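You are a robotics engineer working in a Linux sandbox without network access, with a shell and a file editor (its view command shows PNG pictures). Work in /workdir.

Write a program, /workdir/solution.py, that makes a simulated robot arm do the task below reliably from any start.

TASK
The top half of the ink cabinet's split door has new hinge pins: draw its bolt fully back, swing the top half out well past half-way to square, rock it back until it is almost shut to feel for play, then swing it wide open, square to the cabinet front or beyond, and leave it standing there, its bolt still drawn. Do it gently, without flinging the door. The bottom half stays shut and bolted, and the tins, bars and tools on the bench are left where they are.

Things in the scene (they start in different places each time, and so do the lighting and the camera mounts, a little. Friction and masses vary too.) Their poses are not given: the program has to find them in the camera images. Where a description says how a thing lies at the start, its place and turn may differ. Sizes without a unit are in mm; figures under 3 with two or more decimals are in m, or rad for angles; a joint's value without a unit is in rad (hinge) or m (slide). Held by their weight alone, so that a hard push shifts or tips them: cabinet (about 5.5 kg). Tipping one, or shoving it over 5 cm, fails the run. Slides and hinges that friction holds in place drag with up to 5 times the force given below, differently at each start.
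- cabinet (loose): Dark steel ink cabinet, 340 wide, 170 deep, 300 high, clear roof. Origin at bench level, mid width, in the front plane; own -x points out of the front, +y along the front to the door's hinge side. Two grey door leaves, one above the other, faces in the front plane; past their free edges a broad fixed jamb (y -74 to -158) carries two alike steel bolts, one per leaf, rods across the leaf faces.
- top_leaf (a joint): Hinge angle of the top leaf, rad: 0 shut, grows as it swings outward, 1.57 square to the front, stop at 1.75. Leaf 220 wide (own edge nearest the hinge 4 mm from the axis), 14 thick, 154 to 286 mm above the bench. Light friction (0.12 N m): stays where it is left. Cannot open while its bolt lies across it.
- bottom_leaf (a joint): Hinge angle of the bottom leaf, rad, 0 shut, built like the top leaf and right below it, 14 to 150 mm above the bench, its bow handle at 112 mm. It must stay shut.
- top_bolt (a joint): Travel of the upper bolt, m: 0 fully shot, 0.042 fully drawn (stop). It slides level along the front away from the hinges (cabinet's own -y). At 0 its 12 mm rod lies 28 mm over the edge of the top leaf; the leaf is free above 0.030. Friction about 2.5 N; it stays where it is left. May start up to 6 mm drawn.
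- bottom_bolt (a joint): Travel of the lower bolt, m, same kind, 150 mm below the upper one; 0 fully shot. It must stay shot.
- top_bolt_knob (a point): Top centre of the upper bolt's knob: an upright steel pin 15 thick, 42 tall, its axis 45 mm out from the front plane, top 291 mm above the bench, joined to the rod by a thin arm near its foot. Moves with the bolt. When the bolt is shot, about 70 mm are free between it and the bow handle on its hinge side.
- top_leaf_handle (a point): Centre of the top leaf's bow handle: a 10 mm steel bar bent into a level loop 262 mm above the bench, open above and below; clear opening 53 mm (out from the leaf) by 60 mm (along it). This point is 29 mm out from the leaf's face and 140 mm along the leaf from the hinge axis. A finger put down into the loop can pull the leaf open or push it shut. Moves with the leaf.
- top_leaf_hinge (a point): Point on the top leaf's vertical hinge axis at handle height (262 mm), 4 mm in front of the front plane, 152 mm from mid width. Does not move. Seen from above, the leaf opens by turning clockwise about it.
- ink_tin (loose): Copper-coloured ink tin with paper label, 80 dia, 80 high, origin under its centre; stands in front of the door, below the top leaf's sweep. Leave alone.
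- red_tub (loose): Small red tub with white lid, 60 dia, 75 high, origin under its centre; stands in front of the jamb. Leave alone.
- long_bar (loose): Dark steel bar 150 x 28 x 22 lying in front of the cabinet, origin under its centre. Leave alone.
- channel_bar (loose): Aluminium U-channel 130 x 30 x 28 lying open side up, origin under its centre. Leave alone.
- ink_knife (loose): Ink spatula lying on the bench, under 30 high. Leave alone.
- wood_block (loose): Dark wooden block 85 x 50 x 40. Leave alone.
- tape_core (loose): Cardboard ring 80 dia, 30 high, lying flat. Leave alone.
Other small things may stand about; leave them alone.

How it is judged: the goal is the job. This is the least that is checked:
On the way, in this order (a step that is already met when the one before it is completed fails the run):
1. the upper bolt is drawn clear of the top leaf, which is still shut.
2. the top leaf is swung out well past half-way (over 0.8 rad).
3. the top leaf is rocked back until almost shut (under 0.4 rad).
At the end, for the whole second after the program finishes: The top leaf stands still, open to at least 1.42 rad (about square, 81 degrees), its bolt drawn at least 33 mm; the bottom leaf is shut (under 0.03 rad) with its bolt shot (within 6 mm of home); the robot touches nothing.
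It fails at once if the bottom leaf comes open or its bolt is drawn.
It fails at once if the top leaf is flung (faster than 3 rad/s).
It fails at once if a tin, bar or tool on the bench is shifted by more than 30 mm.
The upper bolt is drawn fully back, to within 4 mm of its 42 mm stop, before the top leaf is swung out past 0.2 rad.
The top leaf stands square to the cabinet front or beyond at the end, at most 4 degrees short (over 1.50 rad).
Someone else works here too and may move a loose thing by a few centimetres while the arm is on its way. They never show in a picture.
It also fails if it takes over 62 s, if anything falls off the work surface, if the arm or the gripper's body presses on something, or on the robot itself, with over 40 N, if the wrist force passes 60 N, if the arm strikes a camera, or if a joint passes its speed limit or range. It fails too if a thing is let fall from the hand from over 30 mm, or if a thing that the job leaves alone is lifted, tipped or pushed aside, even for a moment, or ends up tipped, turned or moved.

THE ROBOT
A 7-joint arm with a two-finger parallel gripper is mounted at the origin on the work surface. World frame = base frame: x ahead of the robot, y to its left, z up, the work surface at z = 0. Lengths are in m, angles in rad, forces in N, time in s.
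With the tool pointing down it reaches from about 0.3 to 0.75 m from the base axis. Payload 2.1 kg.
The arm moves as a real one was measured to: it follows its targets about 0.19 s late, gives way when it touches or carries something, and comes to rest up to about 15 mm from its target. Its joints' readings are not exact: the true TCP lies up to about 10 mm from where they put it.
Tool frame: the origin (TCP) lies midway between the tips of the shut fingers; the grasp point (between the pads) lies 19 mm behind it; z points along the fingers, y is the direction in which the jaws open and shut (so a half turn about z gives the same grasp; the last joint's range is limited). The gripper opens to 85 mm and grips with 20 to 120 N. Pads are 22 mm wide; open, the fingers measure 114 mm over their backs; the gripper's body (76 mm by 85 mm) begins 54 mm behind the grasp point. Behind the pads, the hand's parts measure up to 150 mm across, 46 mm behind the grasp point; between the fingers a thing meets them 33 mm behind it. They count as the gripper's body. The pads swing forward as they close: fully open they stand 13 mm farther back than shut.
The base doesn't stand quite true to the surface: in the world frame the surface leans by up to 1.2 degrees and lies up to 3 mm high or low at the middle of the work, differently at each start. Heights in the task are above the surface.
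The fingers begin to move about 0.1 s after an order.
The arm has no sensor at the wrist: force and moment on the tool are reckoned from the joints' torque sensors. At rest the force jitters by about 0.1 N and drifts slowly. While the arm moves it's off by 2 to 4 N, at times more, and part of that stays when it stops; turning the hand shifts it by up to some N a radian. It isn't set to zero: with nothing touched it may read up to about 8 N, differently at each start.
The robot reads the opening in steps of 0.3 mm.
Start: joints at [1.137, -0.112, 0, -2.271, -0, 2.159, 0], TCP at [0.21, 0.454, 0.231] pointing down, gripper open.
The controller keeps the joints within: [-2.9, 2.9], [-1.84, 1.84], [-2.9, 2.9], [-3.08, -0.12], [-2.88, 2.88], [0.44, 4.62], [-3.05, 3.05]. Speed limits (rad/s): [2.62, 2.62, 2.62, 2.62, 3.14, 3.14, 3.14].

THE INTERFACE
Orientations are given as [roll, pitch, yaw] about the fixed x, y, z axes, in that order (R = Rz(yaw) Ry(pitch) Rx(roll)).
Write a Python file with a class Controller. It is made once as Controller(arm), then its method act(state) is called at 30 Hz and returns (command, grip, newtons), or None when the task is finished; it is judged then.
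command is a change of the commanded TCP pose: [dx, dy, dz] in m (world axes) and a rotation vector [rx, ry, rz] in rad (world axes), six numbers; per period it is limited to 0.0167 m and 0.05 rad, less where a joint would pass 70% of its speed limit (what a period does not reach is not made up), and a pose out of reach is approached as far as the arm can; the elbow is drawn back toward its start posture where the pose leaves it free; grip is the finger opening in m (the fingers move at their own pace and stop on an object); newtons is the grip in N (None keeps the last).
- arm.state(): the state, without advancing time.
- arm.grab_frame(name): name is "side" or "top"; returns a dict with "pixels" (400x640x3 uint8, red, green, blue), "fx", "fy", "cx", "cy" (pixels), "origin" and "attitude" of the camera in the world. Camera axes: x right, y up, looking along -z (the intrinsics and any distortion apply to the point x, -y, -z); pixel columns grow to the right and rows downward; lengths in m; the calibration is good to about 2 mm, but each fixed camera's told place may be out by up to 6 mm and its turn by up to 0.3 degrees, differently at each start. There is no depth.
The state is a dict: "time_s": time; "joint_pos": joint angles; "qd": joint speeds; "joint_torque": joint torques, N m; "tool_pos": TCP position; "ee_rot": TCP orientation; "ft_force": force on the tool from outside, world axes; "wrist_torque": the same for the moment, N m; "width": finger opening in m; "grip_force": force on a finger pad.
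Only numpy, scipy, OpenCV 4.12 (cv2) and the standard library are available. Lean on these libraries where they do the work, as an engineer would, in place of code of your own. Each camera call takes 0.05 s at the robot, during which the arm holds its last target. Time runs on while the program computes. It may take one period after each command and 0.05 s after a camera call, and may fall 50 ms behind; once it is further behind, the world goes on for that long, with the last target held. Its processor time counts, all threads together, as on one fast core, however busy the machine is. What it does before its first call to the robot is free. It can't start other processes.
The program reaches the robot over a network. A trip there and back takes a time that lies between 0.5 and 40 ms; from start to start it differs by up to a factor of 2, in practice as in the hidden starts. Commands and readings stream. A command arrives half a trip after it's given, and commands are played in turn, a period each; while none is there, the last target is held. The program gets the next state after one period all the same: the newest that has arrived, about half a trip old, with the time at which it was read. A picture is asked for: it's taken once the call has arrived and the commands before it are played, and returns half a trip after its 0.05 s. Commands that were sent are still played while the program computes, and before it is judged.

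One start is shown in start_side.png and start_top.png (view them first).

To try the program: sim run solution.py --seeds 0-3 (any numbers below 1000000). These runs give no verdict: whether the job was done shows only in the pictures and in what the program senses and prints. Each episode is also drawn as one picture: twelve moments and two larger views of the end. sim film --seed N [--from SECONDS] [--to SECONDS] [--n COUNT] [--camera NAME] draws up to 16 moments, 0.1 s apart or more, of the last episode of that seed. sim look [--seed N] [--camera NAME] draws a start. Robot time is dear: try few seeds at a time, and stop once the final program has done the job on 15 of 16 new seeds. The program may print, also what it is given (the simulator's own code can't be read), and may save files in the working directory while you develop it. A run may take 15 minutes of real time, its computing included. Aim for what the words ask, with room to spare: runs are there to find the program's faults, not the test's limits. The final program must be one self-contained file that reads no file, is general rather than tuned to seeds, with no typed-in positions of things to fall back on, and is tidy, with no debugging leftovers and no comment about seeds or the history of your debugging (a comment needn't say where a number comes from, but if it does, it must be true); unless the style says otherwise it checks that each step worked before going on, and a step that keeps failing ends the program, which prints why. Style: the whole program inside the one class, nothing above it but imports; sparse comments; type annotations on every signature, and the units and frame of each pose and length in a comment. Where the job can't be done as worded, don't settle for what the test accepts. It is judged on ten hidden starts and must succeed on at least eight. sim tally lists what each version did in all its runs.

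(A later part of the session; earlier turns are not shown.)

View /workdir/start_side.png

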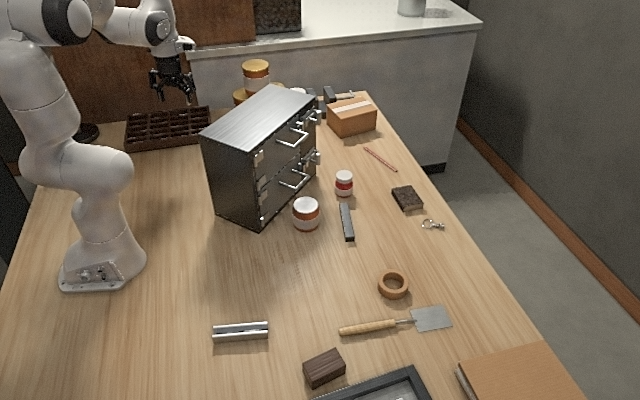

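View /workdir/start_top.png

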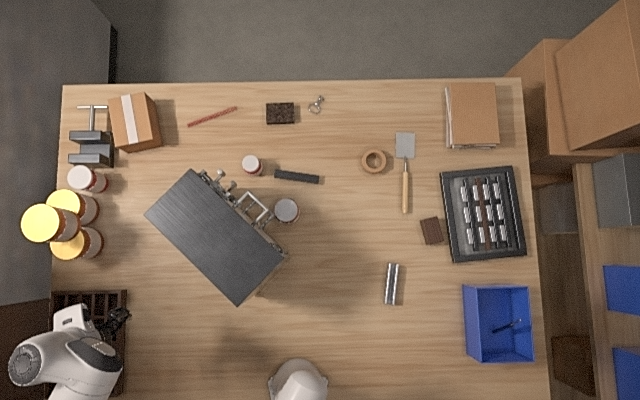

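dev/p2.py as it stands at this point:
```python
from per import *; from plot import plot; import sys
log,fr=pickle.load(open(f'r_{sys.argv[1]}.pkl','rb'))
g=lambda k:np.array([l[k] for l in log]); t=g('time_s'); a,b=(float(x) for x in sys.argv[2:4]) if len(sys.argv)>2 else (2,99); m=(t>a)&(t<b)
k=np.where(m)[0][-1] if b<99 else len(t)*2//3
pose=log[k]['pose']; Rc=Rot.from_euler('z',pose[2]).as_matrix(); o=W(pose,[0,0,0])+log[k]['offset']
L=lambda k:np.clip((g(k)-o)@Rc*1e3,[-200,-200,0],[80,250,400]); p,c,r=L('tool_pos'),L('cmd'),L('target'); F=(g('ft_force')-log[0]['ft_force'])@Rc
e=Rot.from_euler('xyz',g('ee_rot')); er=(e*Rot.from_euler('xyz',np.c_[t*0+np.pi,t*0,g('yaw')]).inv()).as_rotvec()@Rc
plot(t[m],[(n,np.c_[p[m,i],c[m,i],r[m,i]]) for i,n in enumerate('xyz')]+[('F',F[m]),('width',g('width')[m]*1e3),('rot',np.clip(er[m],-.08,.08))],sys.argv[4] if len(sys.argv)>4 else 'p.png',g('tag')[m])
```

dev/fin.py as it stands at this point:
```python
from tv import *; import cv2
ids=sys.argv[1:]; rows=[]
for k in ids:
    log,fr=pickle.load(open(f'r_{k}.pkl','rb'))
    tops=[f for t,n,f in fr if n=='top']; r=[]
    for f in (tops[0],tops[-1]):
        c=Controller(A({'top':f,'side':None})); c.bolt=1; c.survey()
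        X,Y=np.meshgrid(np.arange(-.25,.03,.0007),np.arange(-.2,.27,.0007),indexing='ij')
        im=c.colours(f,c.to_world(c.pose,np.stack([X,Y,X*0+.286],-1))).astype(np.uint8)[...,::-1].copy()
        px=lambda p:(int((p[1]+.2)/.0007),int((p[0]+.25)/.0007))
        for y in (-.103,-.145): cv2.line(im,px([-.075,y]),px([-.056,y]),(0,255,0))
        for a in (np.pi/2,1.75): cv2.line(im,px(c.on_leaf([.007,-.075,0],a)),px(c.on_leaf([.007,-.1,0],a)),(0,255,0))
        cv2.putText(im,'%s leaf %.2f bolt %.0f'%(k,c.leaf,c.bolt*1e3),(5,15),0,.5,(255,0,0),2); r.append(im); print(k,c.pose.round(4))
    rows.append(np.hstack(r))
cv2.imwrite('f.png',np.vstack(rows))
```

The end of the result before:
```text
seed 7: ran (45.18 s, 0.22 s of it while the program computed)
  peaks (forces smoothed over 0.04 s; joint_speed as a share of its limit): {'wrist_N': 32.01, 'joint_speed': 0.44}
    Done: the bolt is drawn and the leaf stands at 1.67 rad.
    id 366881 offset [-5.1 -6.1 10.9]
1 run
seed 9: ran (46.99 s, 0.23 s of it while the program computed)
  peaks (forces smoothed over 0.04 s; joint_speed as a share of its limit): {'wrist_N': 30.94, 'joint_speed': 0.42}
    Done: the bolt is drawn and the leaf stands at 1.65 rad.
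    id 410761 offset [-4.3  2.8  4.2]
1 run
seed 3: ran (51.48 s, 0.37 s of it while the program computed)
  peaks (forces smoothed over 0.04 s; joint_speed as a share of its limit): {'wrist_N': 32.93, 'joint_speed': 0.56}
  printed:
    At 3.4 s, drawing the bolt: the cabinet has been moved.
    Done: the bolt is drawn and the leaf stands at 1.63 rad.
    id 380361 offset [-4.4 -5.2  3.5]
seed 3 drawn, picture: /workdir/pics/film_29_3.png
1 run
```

```bash
cd /workdir/dev; python3 p2.py 410761 12 44;  python3 fin.py 366881 410761 380361; cat ../solution.py
```

View /workdir/dev/p.png

View /workdir/dev/f.png

```text
366881 [0.5647 0.1493 1.9365]
366881 [0.5686 0.1485 1.9558]
410761 [ 0.5515 -0.1149  2.0285]
410761 [ 0.5552 -0.1144  2.0524]
380361 [0.5679 0.1609 2.6667]
380361 [0.5717 0.1632 2.6938]
from collections import deque
from collections.abc import Callable, Generator
from typing import Any

import cv2
import numpy as np
from scipy.ndimage import gaussian_filter1d, map_coordinates
from scipy.optimize import least_squares
from scipy.spatial.transform import Rotation


class Controller:
    """Draws the ink cabinet's upper bolt, then swings its top leaf out, back and wide open.

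    Units: m, rad, N, s. The cabinet frame has its origin at bench level, mid width, in the front
    plane; -x points out of the front, +y to the hinges, +z up. A cabinet pose is (x, y, yaw) of
    that frame in the world. The tool points down throughout, its jaws parallel to the leaf.
    """

    class StepFailed(Exception):
        """A step's check showed that it did not work."""

    Command = tuple[np.ndarray, float, float]
    Motion = Generator[Command, None, Any]
    Frame = dict[str, Any]

    DT = 1 / 30  # s
    LAG = 7  # periods from a command to the reading that shows it
    ATTEMPTS = 3
    DEADLINE = 60.0  # s

    # The cabinet: m, cabinet frame, leaves shut.
    DEPTH, WIDTH, HEIGHT = 0.170, 0.340, 0.300
    HINGE = np.array([-0.004, 0.152, 0.0])
    LOOP = np.array([-0.029, 0.012, 0.262])  # centre of the top handle
    LOOP_DEPTH, LOOP_WIDTH, BAR = 0.053, 0.060, 0.010
    LEAF_TOP, LEAF_THICKNESS = 0.286, 0.014
    LOWER = np.array([0.0, 0.0, -0.150])  # from an upper fitting to its lower twin
    KNOB = np.array([-0.045, -0.103, 0.291])  # top of the knob, bolt shot
    KNOB_THICKNESS, STROKE = 0.015, 0.042

    # The shut fingertips: m, from the TCP along the tool's x and y.
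    TIP_HALF_WIDTH, TIP_HALF_THICKNESS = 0.011, 0.010

    # TCP heights: m, cabinet frame.
    TRAVEL_Z, CLEAR_Z, PINCH_Z, HOOK_Z = 0.350, 0.315, 0.268, 0.247

    # Leaf angles, rad: out, rocked back, wide open.
    OUT, BACK, WIDE = 1.15, 0.15, 1.67

    UPRIGHT_REACH = 0.71  # m from the base axis; farther out, the tool leans to keep the elbow bent
    AJAR = 0.048  # m, opening around the knob
    GRIP = 80.0  # N
    # A stiff bolt drags the cabinet over the bench unless the hand bears down on the knob.
    BEAR_DOWN, BEAR_DOWN_HARD = 28.0, 36.0  # N

    def __init__(self, arm: Any) -> None:
        self.arm = arm
        self.script = self.job()
        self.state: dict[str, Any] = {}
        self.forces: deque[np.ndarray] = deque(maxlen=3)  # N, world
        self.positions: deque[np.ndarray] = deque(maxlen=6)  # TCP readings, m, world
        self.targets: deque[np.ndarray] = deque(maxlen=self.LAG)  # m, world
        self.target = np.zeros(3)  # where the TCP should be, m, world
        self.yaw = 0.0  # how the tool should be turned, rad, world
        self.lean = self.wanted_lean = 0.0  # of the fingertips away from the base, rad
        self.trim = np.zeros(3)  # added to the target against sag and friction, m, world
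        self.sent_position = np.zeros(3)  # commanded so far, m, world
        self.sent_rotation = Rotation.identity()
        self.opening = 0.0  # m
        self.lookout = np.zeros(3)  # TCP place that leaves the cabinet in view, m, world
        self.pose = self.surveyed_pose = np.zeros(3)  # cabinet pose as seen: now, and at the last survey
        self.offset = np.zeros(3)  # felt place minus seen place, m, world
        self.felt = False  # whether the offset has been measured
        self.side_view: Controller.Frame = {}  # taken at the last survey
        self.bolt = 0.0  # travel, m
        self.leaf = 0.0  # angle, rad
        self.swings = [self.OUT, self.BACK]  # still to be made before the leaf is left wide open

    def act(self, state: dict[str, Any]) -> Command | None:
        self.state = state
        self.forces.append(np.array(state["ft_force"]))
        self.positions.append(np.array(state["tool_pos"]))
        if state["time_s"] > self.DEADLINE:
            print("Stopped: out of time.")
            return None
        return next(self.script, None)

    # ---- The job ----

    def job(self) -> Motion:
        self.synchronise()
        self.yaw = float(self.state["ee_rot"][2])
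        self.lookout = np.append(self.target[:2], self.TRAVEL_Z + 0.02)
        try:
            self.survey()
            yield from self.move(self.lookout, speed=0.3)
            yield from self.attempt("drawing the bolt", self.draw_bolt)
            yield from self.attempt("working the leaf", self.work_leaf)
            if self.bolt < self.STROKE - 0.012:
                raise self.StepFailed("the leaf is open, but its bolt does not look drawn")
        except self.StepFailed as failure:
            print(f"Stopped: {failure}.")
        else:
            print(f"Done: the bolt is drawn and the leaf stands at {self.leaf:.2f} rad.")

    def attempt(self, name: str, step: Callable[[], Motion]) -> Motion:
        """Runs a step; if it fails, stands back, looks afresh and tries again."""
        for _ in range(self.ATTEMPTS):
            try:
                return (yield from step())
            except self.StepFailed as failure:
                print(f"At {self.state['time_s']:.1f} s, {name}: {failure}.")
            yield from self.stand_back()
            self.survey()
            self.synchronise()
        raise self.StepFailed(f"{name} failed {self.ATTEMPTS} times")

    def draw_bolt(self) -> Motion:
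        if not self.felt:
            yield from self.feel_cabinet()
        knob = self.KNOB - [0, max(self.bolt, 0.003), 0]  # m, cabinet frame
        reach = np.linalg.norm(self.place(self.KNOB - [0, self.STROKE, 0])[:2])
        self.wanted_lean = np.clip((reach - self.UPRIGHT_REACH) / 0.3, 0, 0.25)
        self.opening = self.AJAR
        yield from self.hover(*knob[:2], self.CLEAR_Z)
        yield from self.go(*knob[:2], self.PINCH_Z, speed=0.07, guard=8.0)
        yield from self.settle()
        unloaded = self.force()
        for opening in np.linspace(self.AJAR, -0.01, 24):
            self.opening = max(opening, 0.0)
            yield self.press(unloaded, down=0.0)
        if abs(self.state["width"] - self.KNOB_THICKNESS) > 0.007:
            raise self.StepFailed("the fingers did not close on the knob")
        try:
            yield from self.pull_to_stop(unloaded)
        except self.StepFailed:
            yield from self.let_go_of_knob(unloaded)
            raise
        yield from self.let_go_of_knob(unloaded)

    def feel_cabinet(self) -> Motion:
        """Touches roof, front and handle to take out the camera's and the joints' errors."""
        x, y, z = np.eye(3)
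        spot = 0.055, -0.010  # on the roof, m, cabinet frame
        yield from self.hover(*spot, self.HEIGHT + 0.035, settle=False)
        yield from self.touch(-z, self.HEIGHT)
        yield from self.go(*spot, self.CLEAR_Z + 0.005)
        yield from self.hover(-0.045, spot[1], self.CLEAR_Z + 0.005, settle=False)
        yield from self.go(-0.042, spot[1], self.HEIGHT - 0.016, speed=0.07, guard=8.0)
        yield from self.touch(x, -self.TIP_HALF_WIDTH)
        leg = self.LOOP[1] - self.LOOP_WIDTH / 2 - self.BAR  # y of the handle's face toward the knob
        gap = (leg + self.KNOB[1] + self.KNOB_THICKNESS / 2) / 2
        yield from self.go(self.KNOB[0], gap, self.HEIGHT + 0.003)
        yield from self.go(self.KNOB[0], gap, self.LOOP[2] - 0.010, speed=0.07, guard=8.0)
        yield from self.touch(y, leg - self.TIP_HALF_THICKNESS)
        yield from self.go(self.KNOB[0], gap + 0.005, self.LOOP[2] - 0.010)
        yield from self.go(self.KNOB[0], gap + 0.005, self.CLEAR_Z)
        self.track_cabinet()
        self.felt = True

    def pull_to_stop(self, unloaded: np.ndarray) -> Motion:
        """Draws the held bolt in stages, checking after each how far the cabinet came along."""
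        down = self.BEAR_DOWN
        for share in np.linspace(0, 2, 27):
            yield self.press(unloaded, down * min(share, 1))
        drag: list[float] = []  # N
        before = self.place(self.KNOB)
        yield from self.slide_knob(unloaded, down, self.STROKE / 2, drag)
        self.track_cabinet()
        if np.linalg.norm(self.place(self.KNOB) - before) > 0.002:
            down = self.BEAR_DOWN_HARD
        for tolerance in (0.001, 0.002, 0.003):
            stalled = yield from self.slide_knob(unloaded, down, self.STROKE + 0.002, drag)
            for _ in range(0 if stalled else self.LAG):
                yield self.press(unloaded, down, slide=0.0)
            self.track_cabinet()
            self.bolt = self.held_bolt()
            if self.bolt > self.STROKE - (0.003 if stalled else tolerance):
                return
            down = self.BEAR_DOWN_HARD
        raise self.StepFailed(f"the bolt came back only {self.bolt * 1000:.0f} mm")

    def slide_knob(self, unloaded: np.ndarray, down: float, goal: float, drag: list[float]) -> Motion:
        """Pulls until the travel is goal (m) or the bolt stalls at its stop; returns if it stalled."""
        along = self.turn([0, 1, 0])
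        for _ in range(round(5.0 / self.DT)):
            self.bolt = self.held_bolt()
            pull = (self.force() - unloaded) @ along
            moving = self.speed(-along) > 0.004
            if self.bolt > goal:
                return False
            if self.bolt < self.STROKE - 0.005:
                if moving:
                    drag.append(pull)
            elif not moving and pull > (np.median(drag) + 3.0 if drag else 15.0):
                return True
            if pull > 21.0:
                break
            if self.local_tcp()[2] < self.PINCH_Z - 0.010:
                raise self.StepFailed("the knob gave way under the fingers")
            yield self.press(unloaded, down, slide=0.015 if self.bolt > self.STROKE - 0.012 else 0.030)
        raise self.StepFailed(f"the bolt stuck at {self.bolt * 1000:.0f} mm")

    def held_bolt(self) -> float:
        """Travel of the bolt whose knob is between the pads, m."""
        fingers = self.turn(Rotation.from_euler("xyz", self.state["ee_rot"]).apply([0, 0, 1]), inverse=True)
        held = self.local_tcp() - fingers * (self.KNOB[2] - self.PINCH_Z) / 2
        return float(self.KNOB[1] - held[1])

    def let_go_of_knob(self, unloaded: np.ndarray) -> Motion:
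        """Unloads the arm, but leans toward the stop so that the bolt is not pushed back."""
        for period in range(75):
            if period > 20 and (self.force() - unloaded)[2] < 3.0:
                break
            yield self.press(unloaded, self.BEAR_DOWN * max(0, 1 - period / 12), pull=2.5)
        self.opening = self.AJAR
        for _ in range(12):
            yield self.command()
        self.target = self.positions[-1].copy()
        self.trim = self.sent_position - self.target
        self.targets.clear()
        yield from self.go(*self.local_tcp()[:2], self.CLEAR_Z + 0.005)

    def work_leaf(self) -> Motion:
        if not self.swings and self.leaf >= np.pi / 2:
            return
        self.opening = self.wanted_lean = 0.0
        loop = self.on_leaf(self.LOOP, self.leaf)  # m, cabinet frame
        yield from self.hover(*loop[:2], self.CLEAR_Z)
        yield from self.go(*loop[:2], self.HOOK_Z, speed=0.06, guard=7.0)
        while self.swings:
            before, start = self.arm.grab_frame("side"), self.leaf
            yield from self.swing(self.swings[0])
            self.check_leaf_followed(before, start)
            self.swings.pop(0)
        yield from self.swing(self.WIDE)
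        yield from self.go(*self.on_leaf([*self.LOOP[:2], self.HOOK_Z], self.leaf), speed=0.06)
        yield from self.stand_back()
        self.survey()
        if self.leaf < np.pi / 2:
            raise self.StepFailed(f"the leaf stands at only {self.leaf:.2f} rad")

    def swing(self, goal: float) -> Motion:
        """Leads the leaf to the goal angle (rad) by the fingertips in its handle."""
        sense = np.sign(goal - self.leaf)
        # Where the TCP bears on the outer bar or on the face: m, cabinet frame, leaf shut.
        out = self.TIP_HALF_WIDTH - self.LOOP_DEPTH if sense > 0 else -self.TIP_HALF_WIDTH
        bearing = np.array([out, self.LOOP[1], self.HOOK_Z])
        yield from self.go(*self.on_leaf(bearing, self.leaf), speed=0.07)
        unloaded, led, rate = self.force(), self.leaf, 0.0
        while (remaining := sense * (goal - self.leaf)) > 0.02:
            rate = min(rate + 0.8 * self.DT, 0.55, 0.08 + 1.3 * remaining)  # rad/s
            led += sense * rate * self.DT
            self.target = self.place(self.on_leaf(bearing, led))
            self.yaw += np.clip(self.tool_yaw() - led - self.yaw, -0.025, 0.025)
            yield self.command()
            shut, now = bearing - self.HINGE, self.local_tcp() - self.HINGE
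            self.leaf = float(np.angle(complex(*shut[:2]) / complex(*now[:2])))
            if sense * (led - self.leaf) > 0.4 or np.linalg.norm(self.force() - unloaded) > 14.0:
                yield from self.go(*self.on_leaf([*self.LOOP[:2], self.HOOK_Z], self.leaf))
                raise self.StepFailed(f"the leaf stuck at {self.leaf:.2f} rad")
        for _ in range(4):
            yield self.command()

    def stand_back(self) -> Motion:
        """Lets go, rises straight up and clears the top camera's view."""
        if self.state["width"] > 0.005:
            self.opening = self.AJAR
        yield from self.move(self.target, duration=0.3)
        yield from self.move(np.append(self.target[:2], self.lookout[2]), speed=0.15)
        self.opening = self.wanted_lean = 0.0
        start, end = complex(*self.target[:2]), complex(*self.lookout[:2])
        yaw, turn = self.yaw, np.angle(end / start)

        def around_base(share: float) -> tuple[np.ndarray, float]:
            point = start * (end / start) ** share
            return np.array([point.real, point.imag, self.lookout[2]]), yaw + share * turn

        yield from self.follow(around_base, 0.6 + abs(turn) / 0.8)
        yield from self.move(self.target, duration=0.3)

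    # ---- Motion ----

    def command(self) -> Command:
        step = self.target + self.trim - self.sent_position
        step *= min(1.0, 0.0165 / (np.linalg.norm(step) + 1e-12))
        self.lean += np.clip(self.wanted_lean - self.lean, -0.008, 0.008)
        lean_axis = np.cross(self.target, [0, 0, 1]) / np.linalg.norm(self.target[:2])
        wanted = Rotation.from_rotvec(self.lean * lean_axis) * Rotation.from_euler("xyz", [np.pi, 0, self.yaw])
        spin = (wanted * self.sent_rotation.inv()).as_rotvec()
        spin *= min(1.0, 0.049 / (np.linalg.norm(spin) + 1e-12))
        self.sent_position = self.sent_position + step
        self.sent_rotation = Rotation.from_rotvec(spin) * self.sent_rotation
        self.targets.append(self.target.copy())
        return np.concatenate([step, spin]), self.opening, self.GRIP

    def track(self) -> Command:
        """Commands the target and integrates the error, except along the way, where it is lag."""
< truncated lines 306-328 >
...loat = 0.0) -> Motion:
        """Straight to goal (m, world) and yaw (rad, world)."""
        start, start_yaw = self.target.copy(), self.yaw
        turn = 0.0 if yaw is None else yaw - start_yaw
        duration = duration or 0.3 + max(np.linalg.norm(goal - start) / speed, abs(turn) / 0.9)
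        yield from self.follow(lambda s: (start + s * (goal - start), start_yaw + s * turn),
                               duration, guard)

    def go(self, x: float, y: float, z: float, speed: float = 0.15, guard: float = np.inf) -> Motion:
        """Straight to a point (m, cabinet frame)."""
        yield from self.move(self.place([x, y, z]), speed=speed, guard=guard)

    def hover(self, x: float, y: float, z: float, settle: bool = True) -> Motion:
        """To a point above the roof's level (m, cabinet frame), then checks on the cabinet."""
        if np.linalg.norm(self.target - self.lookout) < 0.05:
            yield from self.move(self.place([x, y, self.TRAVEL_Z]), self.tool_yaw() - self.leaf, speed=0.3)
        yield from self.go(x, y, z)
        if settle:
            yield from self.settle()
        self.track_cabinet()

    def settle(self) -> Motion:
        for period in range(45):
            error = np.linalg.norm(self.target - self.positions[-1])
            if period >= self.LAG and np.isclose(self.lean, self.wanted_lean) and error < 0.002 + period * 0.0001:
                return
            yield self.track()
        raise self.StepFailed(f"the arm stays {error * 1000:.0f} mm from its target")

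    def synchronise(self) -> None:
        """Takes the resting arm's pose as the commanded one, since the arm may drop commands."""
        self.target = self.positions[-1].copy()
        self.sent_position = self.target.copy()
        self.sent_rotation = Rotation.from_euler("xyz", self.state["ee_rot"])
        self.trim = np.zeros(3)
        self.targets.clear()

    def touch(self, direction: np.ndarray, expected: float) -> Motion:
        """Creeps along a cabinet axis to a surface, where the TCP's coordinate is expected (m)."""
        axis = np.abs(direction)
        way = self.turn(direction)
        for _ in range(self.LAG):
            self.target = self.target + way * 0.025 * self.DT
            yield self.track()
        unloaded = self.force()
        while (self.local_tcp() - axis * expected) @ direction < 0.025:
            push = (unloaded - self.force()) @ way
            if push > 7.0 or (push > 3.5 and self.speed(way) < 0.006):
                error = self.local_tcp() @ axis - expected
                if abs(error) > 0.025:
                    break
                self.offset += self.turn(axis * error)
                yield from self.move(self.positions[-1] - 0.010 * way, duration=0.3)
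                return
            self.target = self.target + way * 0.025 * self.DT
            yield self.track()
        raise self.StepFailed("the cabinet was not felt where it was seen")

    def press(self, unloaded: np.ndarray, down: float, pull: float = 0.0, slide: float | None = None) -> Command:
        """Force control: down and pull (N) along the cabinet's -z and -y; slide (m/s) replaces pull."""
        felt = self.turn(self.force() - unloaded, inverse=True)
        velocity = np.clip((felt - [0, pull, down]) * [0.004, 0.005, 0.0035], -0.07, 0.07)
        if slide is not None:
            velocity[1] = -slide
        self.target = self.target + self.turn(velocity) * self.DT
        return self.command()

    def force(self) -> np.ndarray:
        """Smoothed force on the tool, N, world."""
        return np.mean(self.forces, axis=0)

    def speed(self, way: np.ndarray) -> float:
        """TCP speed, m/s, along a unit vector in the world."""
        return float((self.positions[-1] - self.positions[0]) @ way / ((len(self.positions) - 1) * self.DT))

    # ---- Geometry ----

    @staticmethod
    def to_world(pose: np.ndarray, points: Any) -> np.ndarray:
        """Points (m, cabinet frame) in the world, for a cabinet pose."""
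        return np.asarray(points) @ Rotation.from_euler("z", pose[2]).as_matrix().T + [*pose[:2], 0]

    def turn(self, vector: Any, inverse: bool = False) -> np.ndarray:
        """A vector turned from the cabinet's axes to the world's, or back."""
        return Rotation.from_euler("z", self.pose[2]).apply(vector, inverse=inverse)

    def place(self, point: Any) -> np.ndarray:
        """The TCP reading (m, world) that belongs to a point (m, cabinet frame)."""
        return self.to_world(self.pose, point) + self.offset

    def local_tcp(self) -> np.ndarray:
        """The TCP, m, cabinet frame."""
        return self.turn(self.positions[-1] - self.place([0, 0, 0]), inverse=True)

    def on_leaf(self, points: Any, angle: float) -> np.ndarray:
        """Where points of the shut leaf lie when it is open by angle; m, cabinet frame."""
        return self.to_world(np.array([*self.HINGE[:2], -angle]), np.asarray(points) - self.HINGE)

    def tool_yaw(self) -> float:
        """Yaw (rad, world) for the shut leaf that keeps the last joint mid-range over the swing."""
        ideal = np.arctan2(self.pose[1], self.pose[0]) + self.WIDE / 2 + 0.2
        return float(ideal + (self.pose[2] - ideal + np.pi / 2) % np.pi - np.pi / 2)

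    # ---- Vision ----

    def survey(self) -> None:
        """Finds the cabinet, its leaf and its bolt. The arm must be out of the top view."""
        top = self.arm.grab_frame("top")
        self.side_view = self.arm.grab_frame("side")
        pose = self.find_roof(top)
        turned = np.array([*self.to_world(pose, [self.DEPTH, 0, 0])[:2], pose[2] + np.pi])
        pose = max(pose, turned, key=lambda p: self.front_score(top, p))
        self.pose = self.surveyed_pose = self.fit_roof(top, pose)
        if self.bolt:  # until the knob has been pulled, both are known to be home
            self.leaf = self.find_leaf(top)
            self.bolt = self.find_bolt(top)

    def track_cabinet(self) -> None:
        """Follows creep of the cabinet by aligning the side view with the survey's; fails on a jump."""
        def patch(corner: list[float], across: list[float], height: float) -> np.ndarray:
            u, v = np.meshgrid(np.linspace(0, 1, round(np.linalg.norm(across) / 0.004)), np.arange(0, height, 0.004))
            return corner + np.outer(u, across) + np.outer(v, [0, 0, 1])

        # Front, lower fittings and hinge-side wall, below the hand: m, cabinet frame.
        half = self.WIDTH / 2
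        points = np.concatenate([patch([0, -half, 0.02], [0, self.WIDTH, 0], 0.2),
                                 patch([self.KNOB[0], -0.12, 0.09], [0, 0.18, 0], 0.05),
                                 patch([0, half, -0.005], [self.DEPTH + 0.01, 0, 0], 0.3)])
        now, pose = self.arm.grab_frame("side"), self.pose

        def detail(frame: Controller.Frame, blur: float) -> Callable[[np.ndarray], np.ndarray]:
            light = np.log(frame["pixels"].mean(axis=-1, dtype=np.float32) + 20)
            band = cv2.GaussianBlur(light, (0, 0), blur) - cv2.GaussianBlur(light, (0, 0), 2.5 * blur)
            return lambda p: map_coordinates(band.T, self.project(frame, self.to_world(p, points)).T, order=1)

        for blur in (2.5, 1.0):
            then, seen = detail(self.side_view, blur)(self.surveyed_pose), detail(now, blur)
            pose = least_squares(lambda p: seen(p) - then, pose, x_scale=[1, 1, 6], loss="soft_l1",
                                 f_scale=0.02, xtol=1e-4, max_nfev=12).x
        match = np.corrcoef(seen(pose), then)[0, 1]
        if match < 0.6 or np.linalg.norm(pose[:2] - self.pose[:2]) > 0.015:
            raise self.StepFailed("the cabinet has been moved")
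        self.pose = pose

    def check_leaf_followed(self, before: Frame, start: float) -> None:
        """After a long swing from start (rad), the picture must differ at the leaf's outer place."""
        if abs(self.leaf - start) < 0.5:
            return
        ys, zs = np.meshgrid(np.linspace(-0.06, 0.02, 20), np.linspace(0.165, 0.210, 12))  # below the hand
        face = self.on_leaf(np.stack([np.zeros_like(ys), ys, zs], axis=-1).reshape(-1, 3), max(start, self.leaf))
        face = self.to_world(self.pose, face)[None]
        change = np.abs(self.colours(self.arm.grab_frame("side"), face) - self.colours(before, face))
        if change.mean() < 8:
            raise self.StepFailed("the leaf did not follow the fingers")

    @staticmethod
    def project(frame: Frame, points: np.ndarray) -> np.ndarray:
        """Pixel column and row of points (m, world)."""
        seen = (points - frame["origin"]) @ Rotation.from_euler("xyz", frame["attitude"]).as_matrix()
        return seen[..., :2] / seen[..., 2:] * [-frame["fx"], frame["fy"]] + [frame["cx"], frame["cy"]]

    def colours(self, frame: Frame, points: np.ndarray) -> np.ndarray:
        """The picture sampled at a 2-D grid of points (m, world)."""
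        pixels = self.project(frame, points).astype(np.float32)
        return cv2.remap(frame["pixels"], pixels, None, cv2.INTER_LINEAR).astype(np.float32)

    @staticmethod
    def greyness(colours: np.ndarray) -> np.ndarray:
        """1 for steel, 0 for wood."""
        warmth = (colours[..., 0] - colours[..., 2]) / (colours.sum(axis=-1) + 1)
        return np.clip((0.12 - warmth) / 0.08, 0, 1)

    def find_roof(self, top: Frame) -> np.ndarray:
        """Rough pose, up to a half turn, of the plain grey rectangle at roof height."""
        cell = 0.005  # m
        xs, ys = np.arange(0.1, 0.95, cell), np.arange(-0.65, 0.65, cell)  # m, world: the arm's reach
        grid = np.stack([*np.meshgrid(xs, ys), np.full((len(ys), len(xs)), self.HEIGHT)], axis=-1)
        plan = cv2.GaussianBlur(self.colours(top, grid), (0, 0), 0.7)
        roughness = cv2.morphologyEx(plan.mean(axis=-1), cv2.MORPH_GRADIENT, np.ones((3, 3)))
        roof = self.greyness(plan) * (roughness < 16) * (plan.sum(axis=-1) > 0)
        a, b = np.meshgrid(*[np.arange(-45, 46) * cell] * 2)
        found = []
        for yaw in np.arange(0, np.pi, np.pi / 45):
            outside = np.maximum(abs(a * np.cos(yaw) + b * np.sin(yaw)) - self.DEPTH / 2,
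                                 abs(b * np.cos(yaw) - a * np.sin(yaw)) - self.WIDTH / 2)
            inside, rim = outside < -cell, (outside > 0) & (outside < 0.02)
            kernel = inside / inside.sum() - rim / rim.sum()
            _, score, _, (i, j) = cv2.minMaxLoc(cv2.filter2D(roof.astype(np.float32), -1, kernel))
            found.append((score, xs[i], ys[j], yaw))
        score, *centre = max(found)
        if score < 0.5:
            raise self.StepFailed("the cabinet is not in the top view")
        return np.array([*self.to_world(np.array(centre), [-self.DEPTH / 2, 0, 0])[:2], centre[2]])

    def fit_roof(self, top: Frame, pose: np.ndarray) -> np.ndarray:
        """Refines a cabinet pose on the roof's four edges."""
        half = self.WIDTH / 2
        corners = np.array([[0, -half], [self.DEPTH, -half], [self.DEPTH, half], [0, half], [0, -half]])
        rim = np.concatenate([np.linspace(a, b, 30)[2:-2] for a, b in zip(corners, corners[1:])])
        rim = np.column_stack([rim, np.full(len(rim), self.HEIGHT)])
        normals = np.repeat([[0, -1, 0], [1, 0, 0], [0, 1, 0], [-1, 0, 0]], 26, axis=0)
        for reach in (0.014, 0.008):
            steps = np.arange(-reach - 0.004, reach, 0.0005)
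            rays = self.to_world(pose, rim[:, None] + steps[:, None] * normals[:, None])
            profiles = gaussian_filter1d(self.colours(top, rays), 2, axis=1)
            slopes = np.linalg.norm(np.gradient(profiles, axis=1), axis=2)
            left_roof = np.linalg.norm(profiles - profiles[:, :6].mean(axis=1, keepdims=True), axis=2) > 22
            beyond = np.arange(len(steps)) - left_roof.argmax(axis=1)[:, None]
            edges = rays[np.arange(len(rim)), (slopes * (abs(beyond - 1) <= 4)).argmax(axis=1)]
            outward = self.to_world(np.array([0, 0, pose[2]]), normals)
            # An edge with its own wall in view behind it is faint.
            wall_seen = ((top["origin"] - edges) * outward).sum(axis=1) > 0
            weights = left_roof.any(axis=1) * np.where(wall_seen, 0.5, 1.0)
            pose = least_squares(lambda p: weights * ((edges - self.to_world(p, rim)) * outward).sum(axis=1),
                                 pose, loss="soft_l1", f_scale=0.001).x
        return pose

    def handle_bars(self) -> np.ndarray:
        """End points of the top handle's three bars, m, cabinet frame, leaf shut."""
        out, side = 2 * self.LOOP[0], (self.LOOP_WIDTH + self.BAR) / 2
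        bends = [[x, self.LOOP[1] + y, self.LOOP[2]] for x, y in
                 ((-0.008, -side), (out, -side), (out, side), (-0.008, side))]
        return np.array(list(zip(bends, bends[1:])))

    def bar_score(self, top: Frame, pose: np.ndarray, bars: np.ndarray, width: float) -> float:
        """How much greyer level bars (end points and width in m, cabinet frame) are than their sides."""
        points = np.linspace(bars[:, 0], bars[:, 1], 16).reshape(-1, 3)
        across = np.cross(bars[:, 1] - bars[:, 0], [0, 0, 1])
        across = np.tile(across / np.linalg.norm(across, axis=1, keepdims=True), (16, 1))
        shifts = np.array([-width / 2 - 0.004, -width / 4, width / 4, width / 2 + 0.004])
        grey = self.greyness(self.colours(top, self.to_world(pose, points + shifts[:, None, None] * across)))
        return float(grey.mean(axis=1) @ [-0.5, 0.5, 0.5, -0.5])

    def front_score(self, top: Frame, pose: np.ndarray) -> float:
        """High if the lower handle, which never moves, and the upper one are where pose puts them."""
        bars = self.handle_bars()
        return sum(max(self.bar_score(top, pose, bars + level + [dx, dy, 0], self.BAR)
                       for dx in (-0.004, 0, 0.004) for dy in (-0.004, 0, 0.004))
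                   for level in (np.zeros(3), self.LOWER))

    def find_leaf(self, top: Frame) -> float:
        """The top leaf's angle, rad, from its handle and its upper edge."""
        angles = np.arange(0, 1.8, 0.01)
        handle = self.handle_bars()
        edge = np.array([[[self.LEAF_THICKNESS / 2, y, self.LEAF_TOP] for y in (-0.065, 0.120)]])
        scores = [self.bar_score(top, self.pose, self.on_leaf(handle, a), self.BAR)
                  + self.bar_score(top, self.pose, self.on_leaf(edge, a), self.LEAF_THICKNESS) for a in angles]
        return float(angles[gaussian_filter1d(scores, 1).argmax()])

    def find_bolt(self, top: Frame) -> float:
        """The upper bolt's travel, m, from its knob."""
        travels = np.arange(0, self.STROKE + 0.001, 0.001)
        knob = self.KNOB + np.array([[[-0.005, 0, 0], [0.005, 0, 0]], [[0, -0.005, 0], [0, 0.005, 0]]])
        scores = [self.bar_score(top, self.pose, knob - [0, t, 0], self.KNOB_THICKNESS) for t in travels]
        return float(travels[gaussian_filter1d(scores, 2).argmax()])
```

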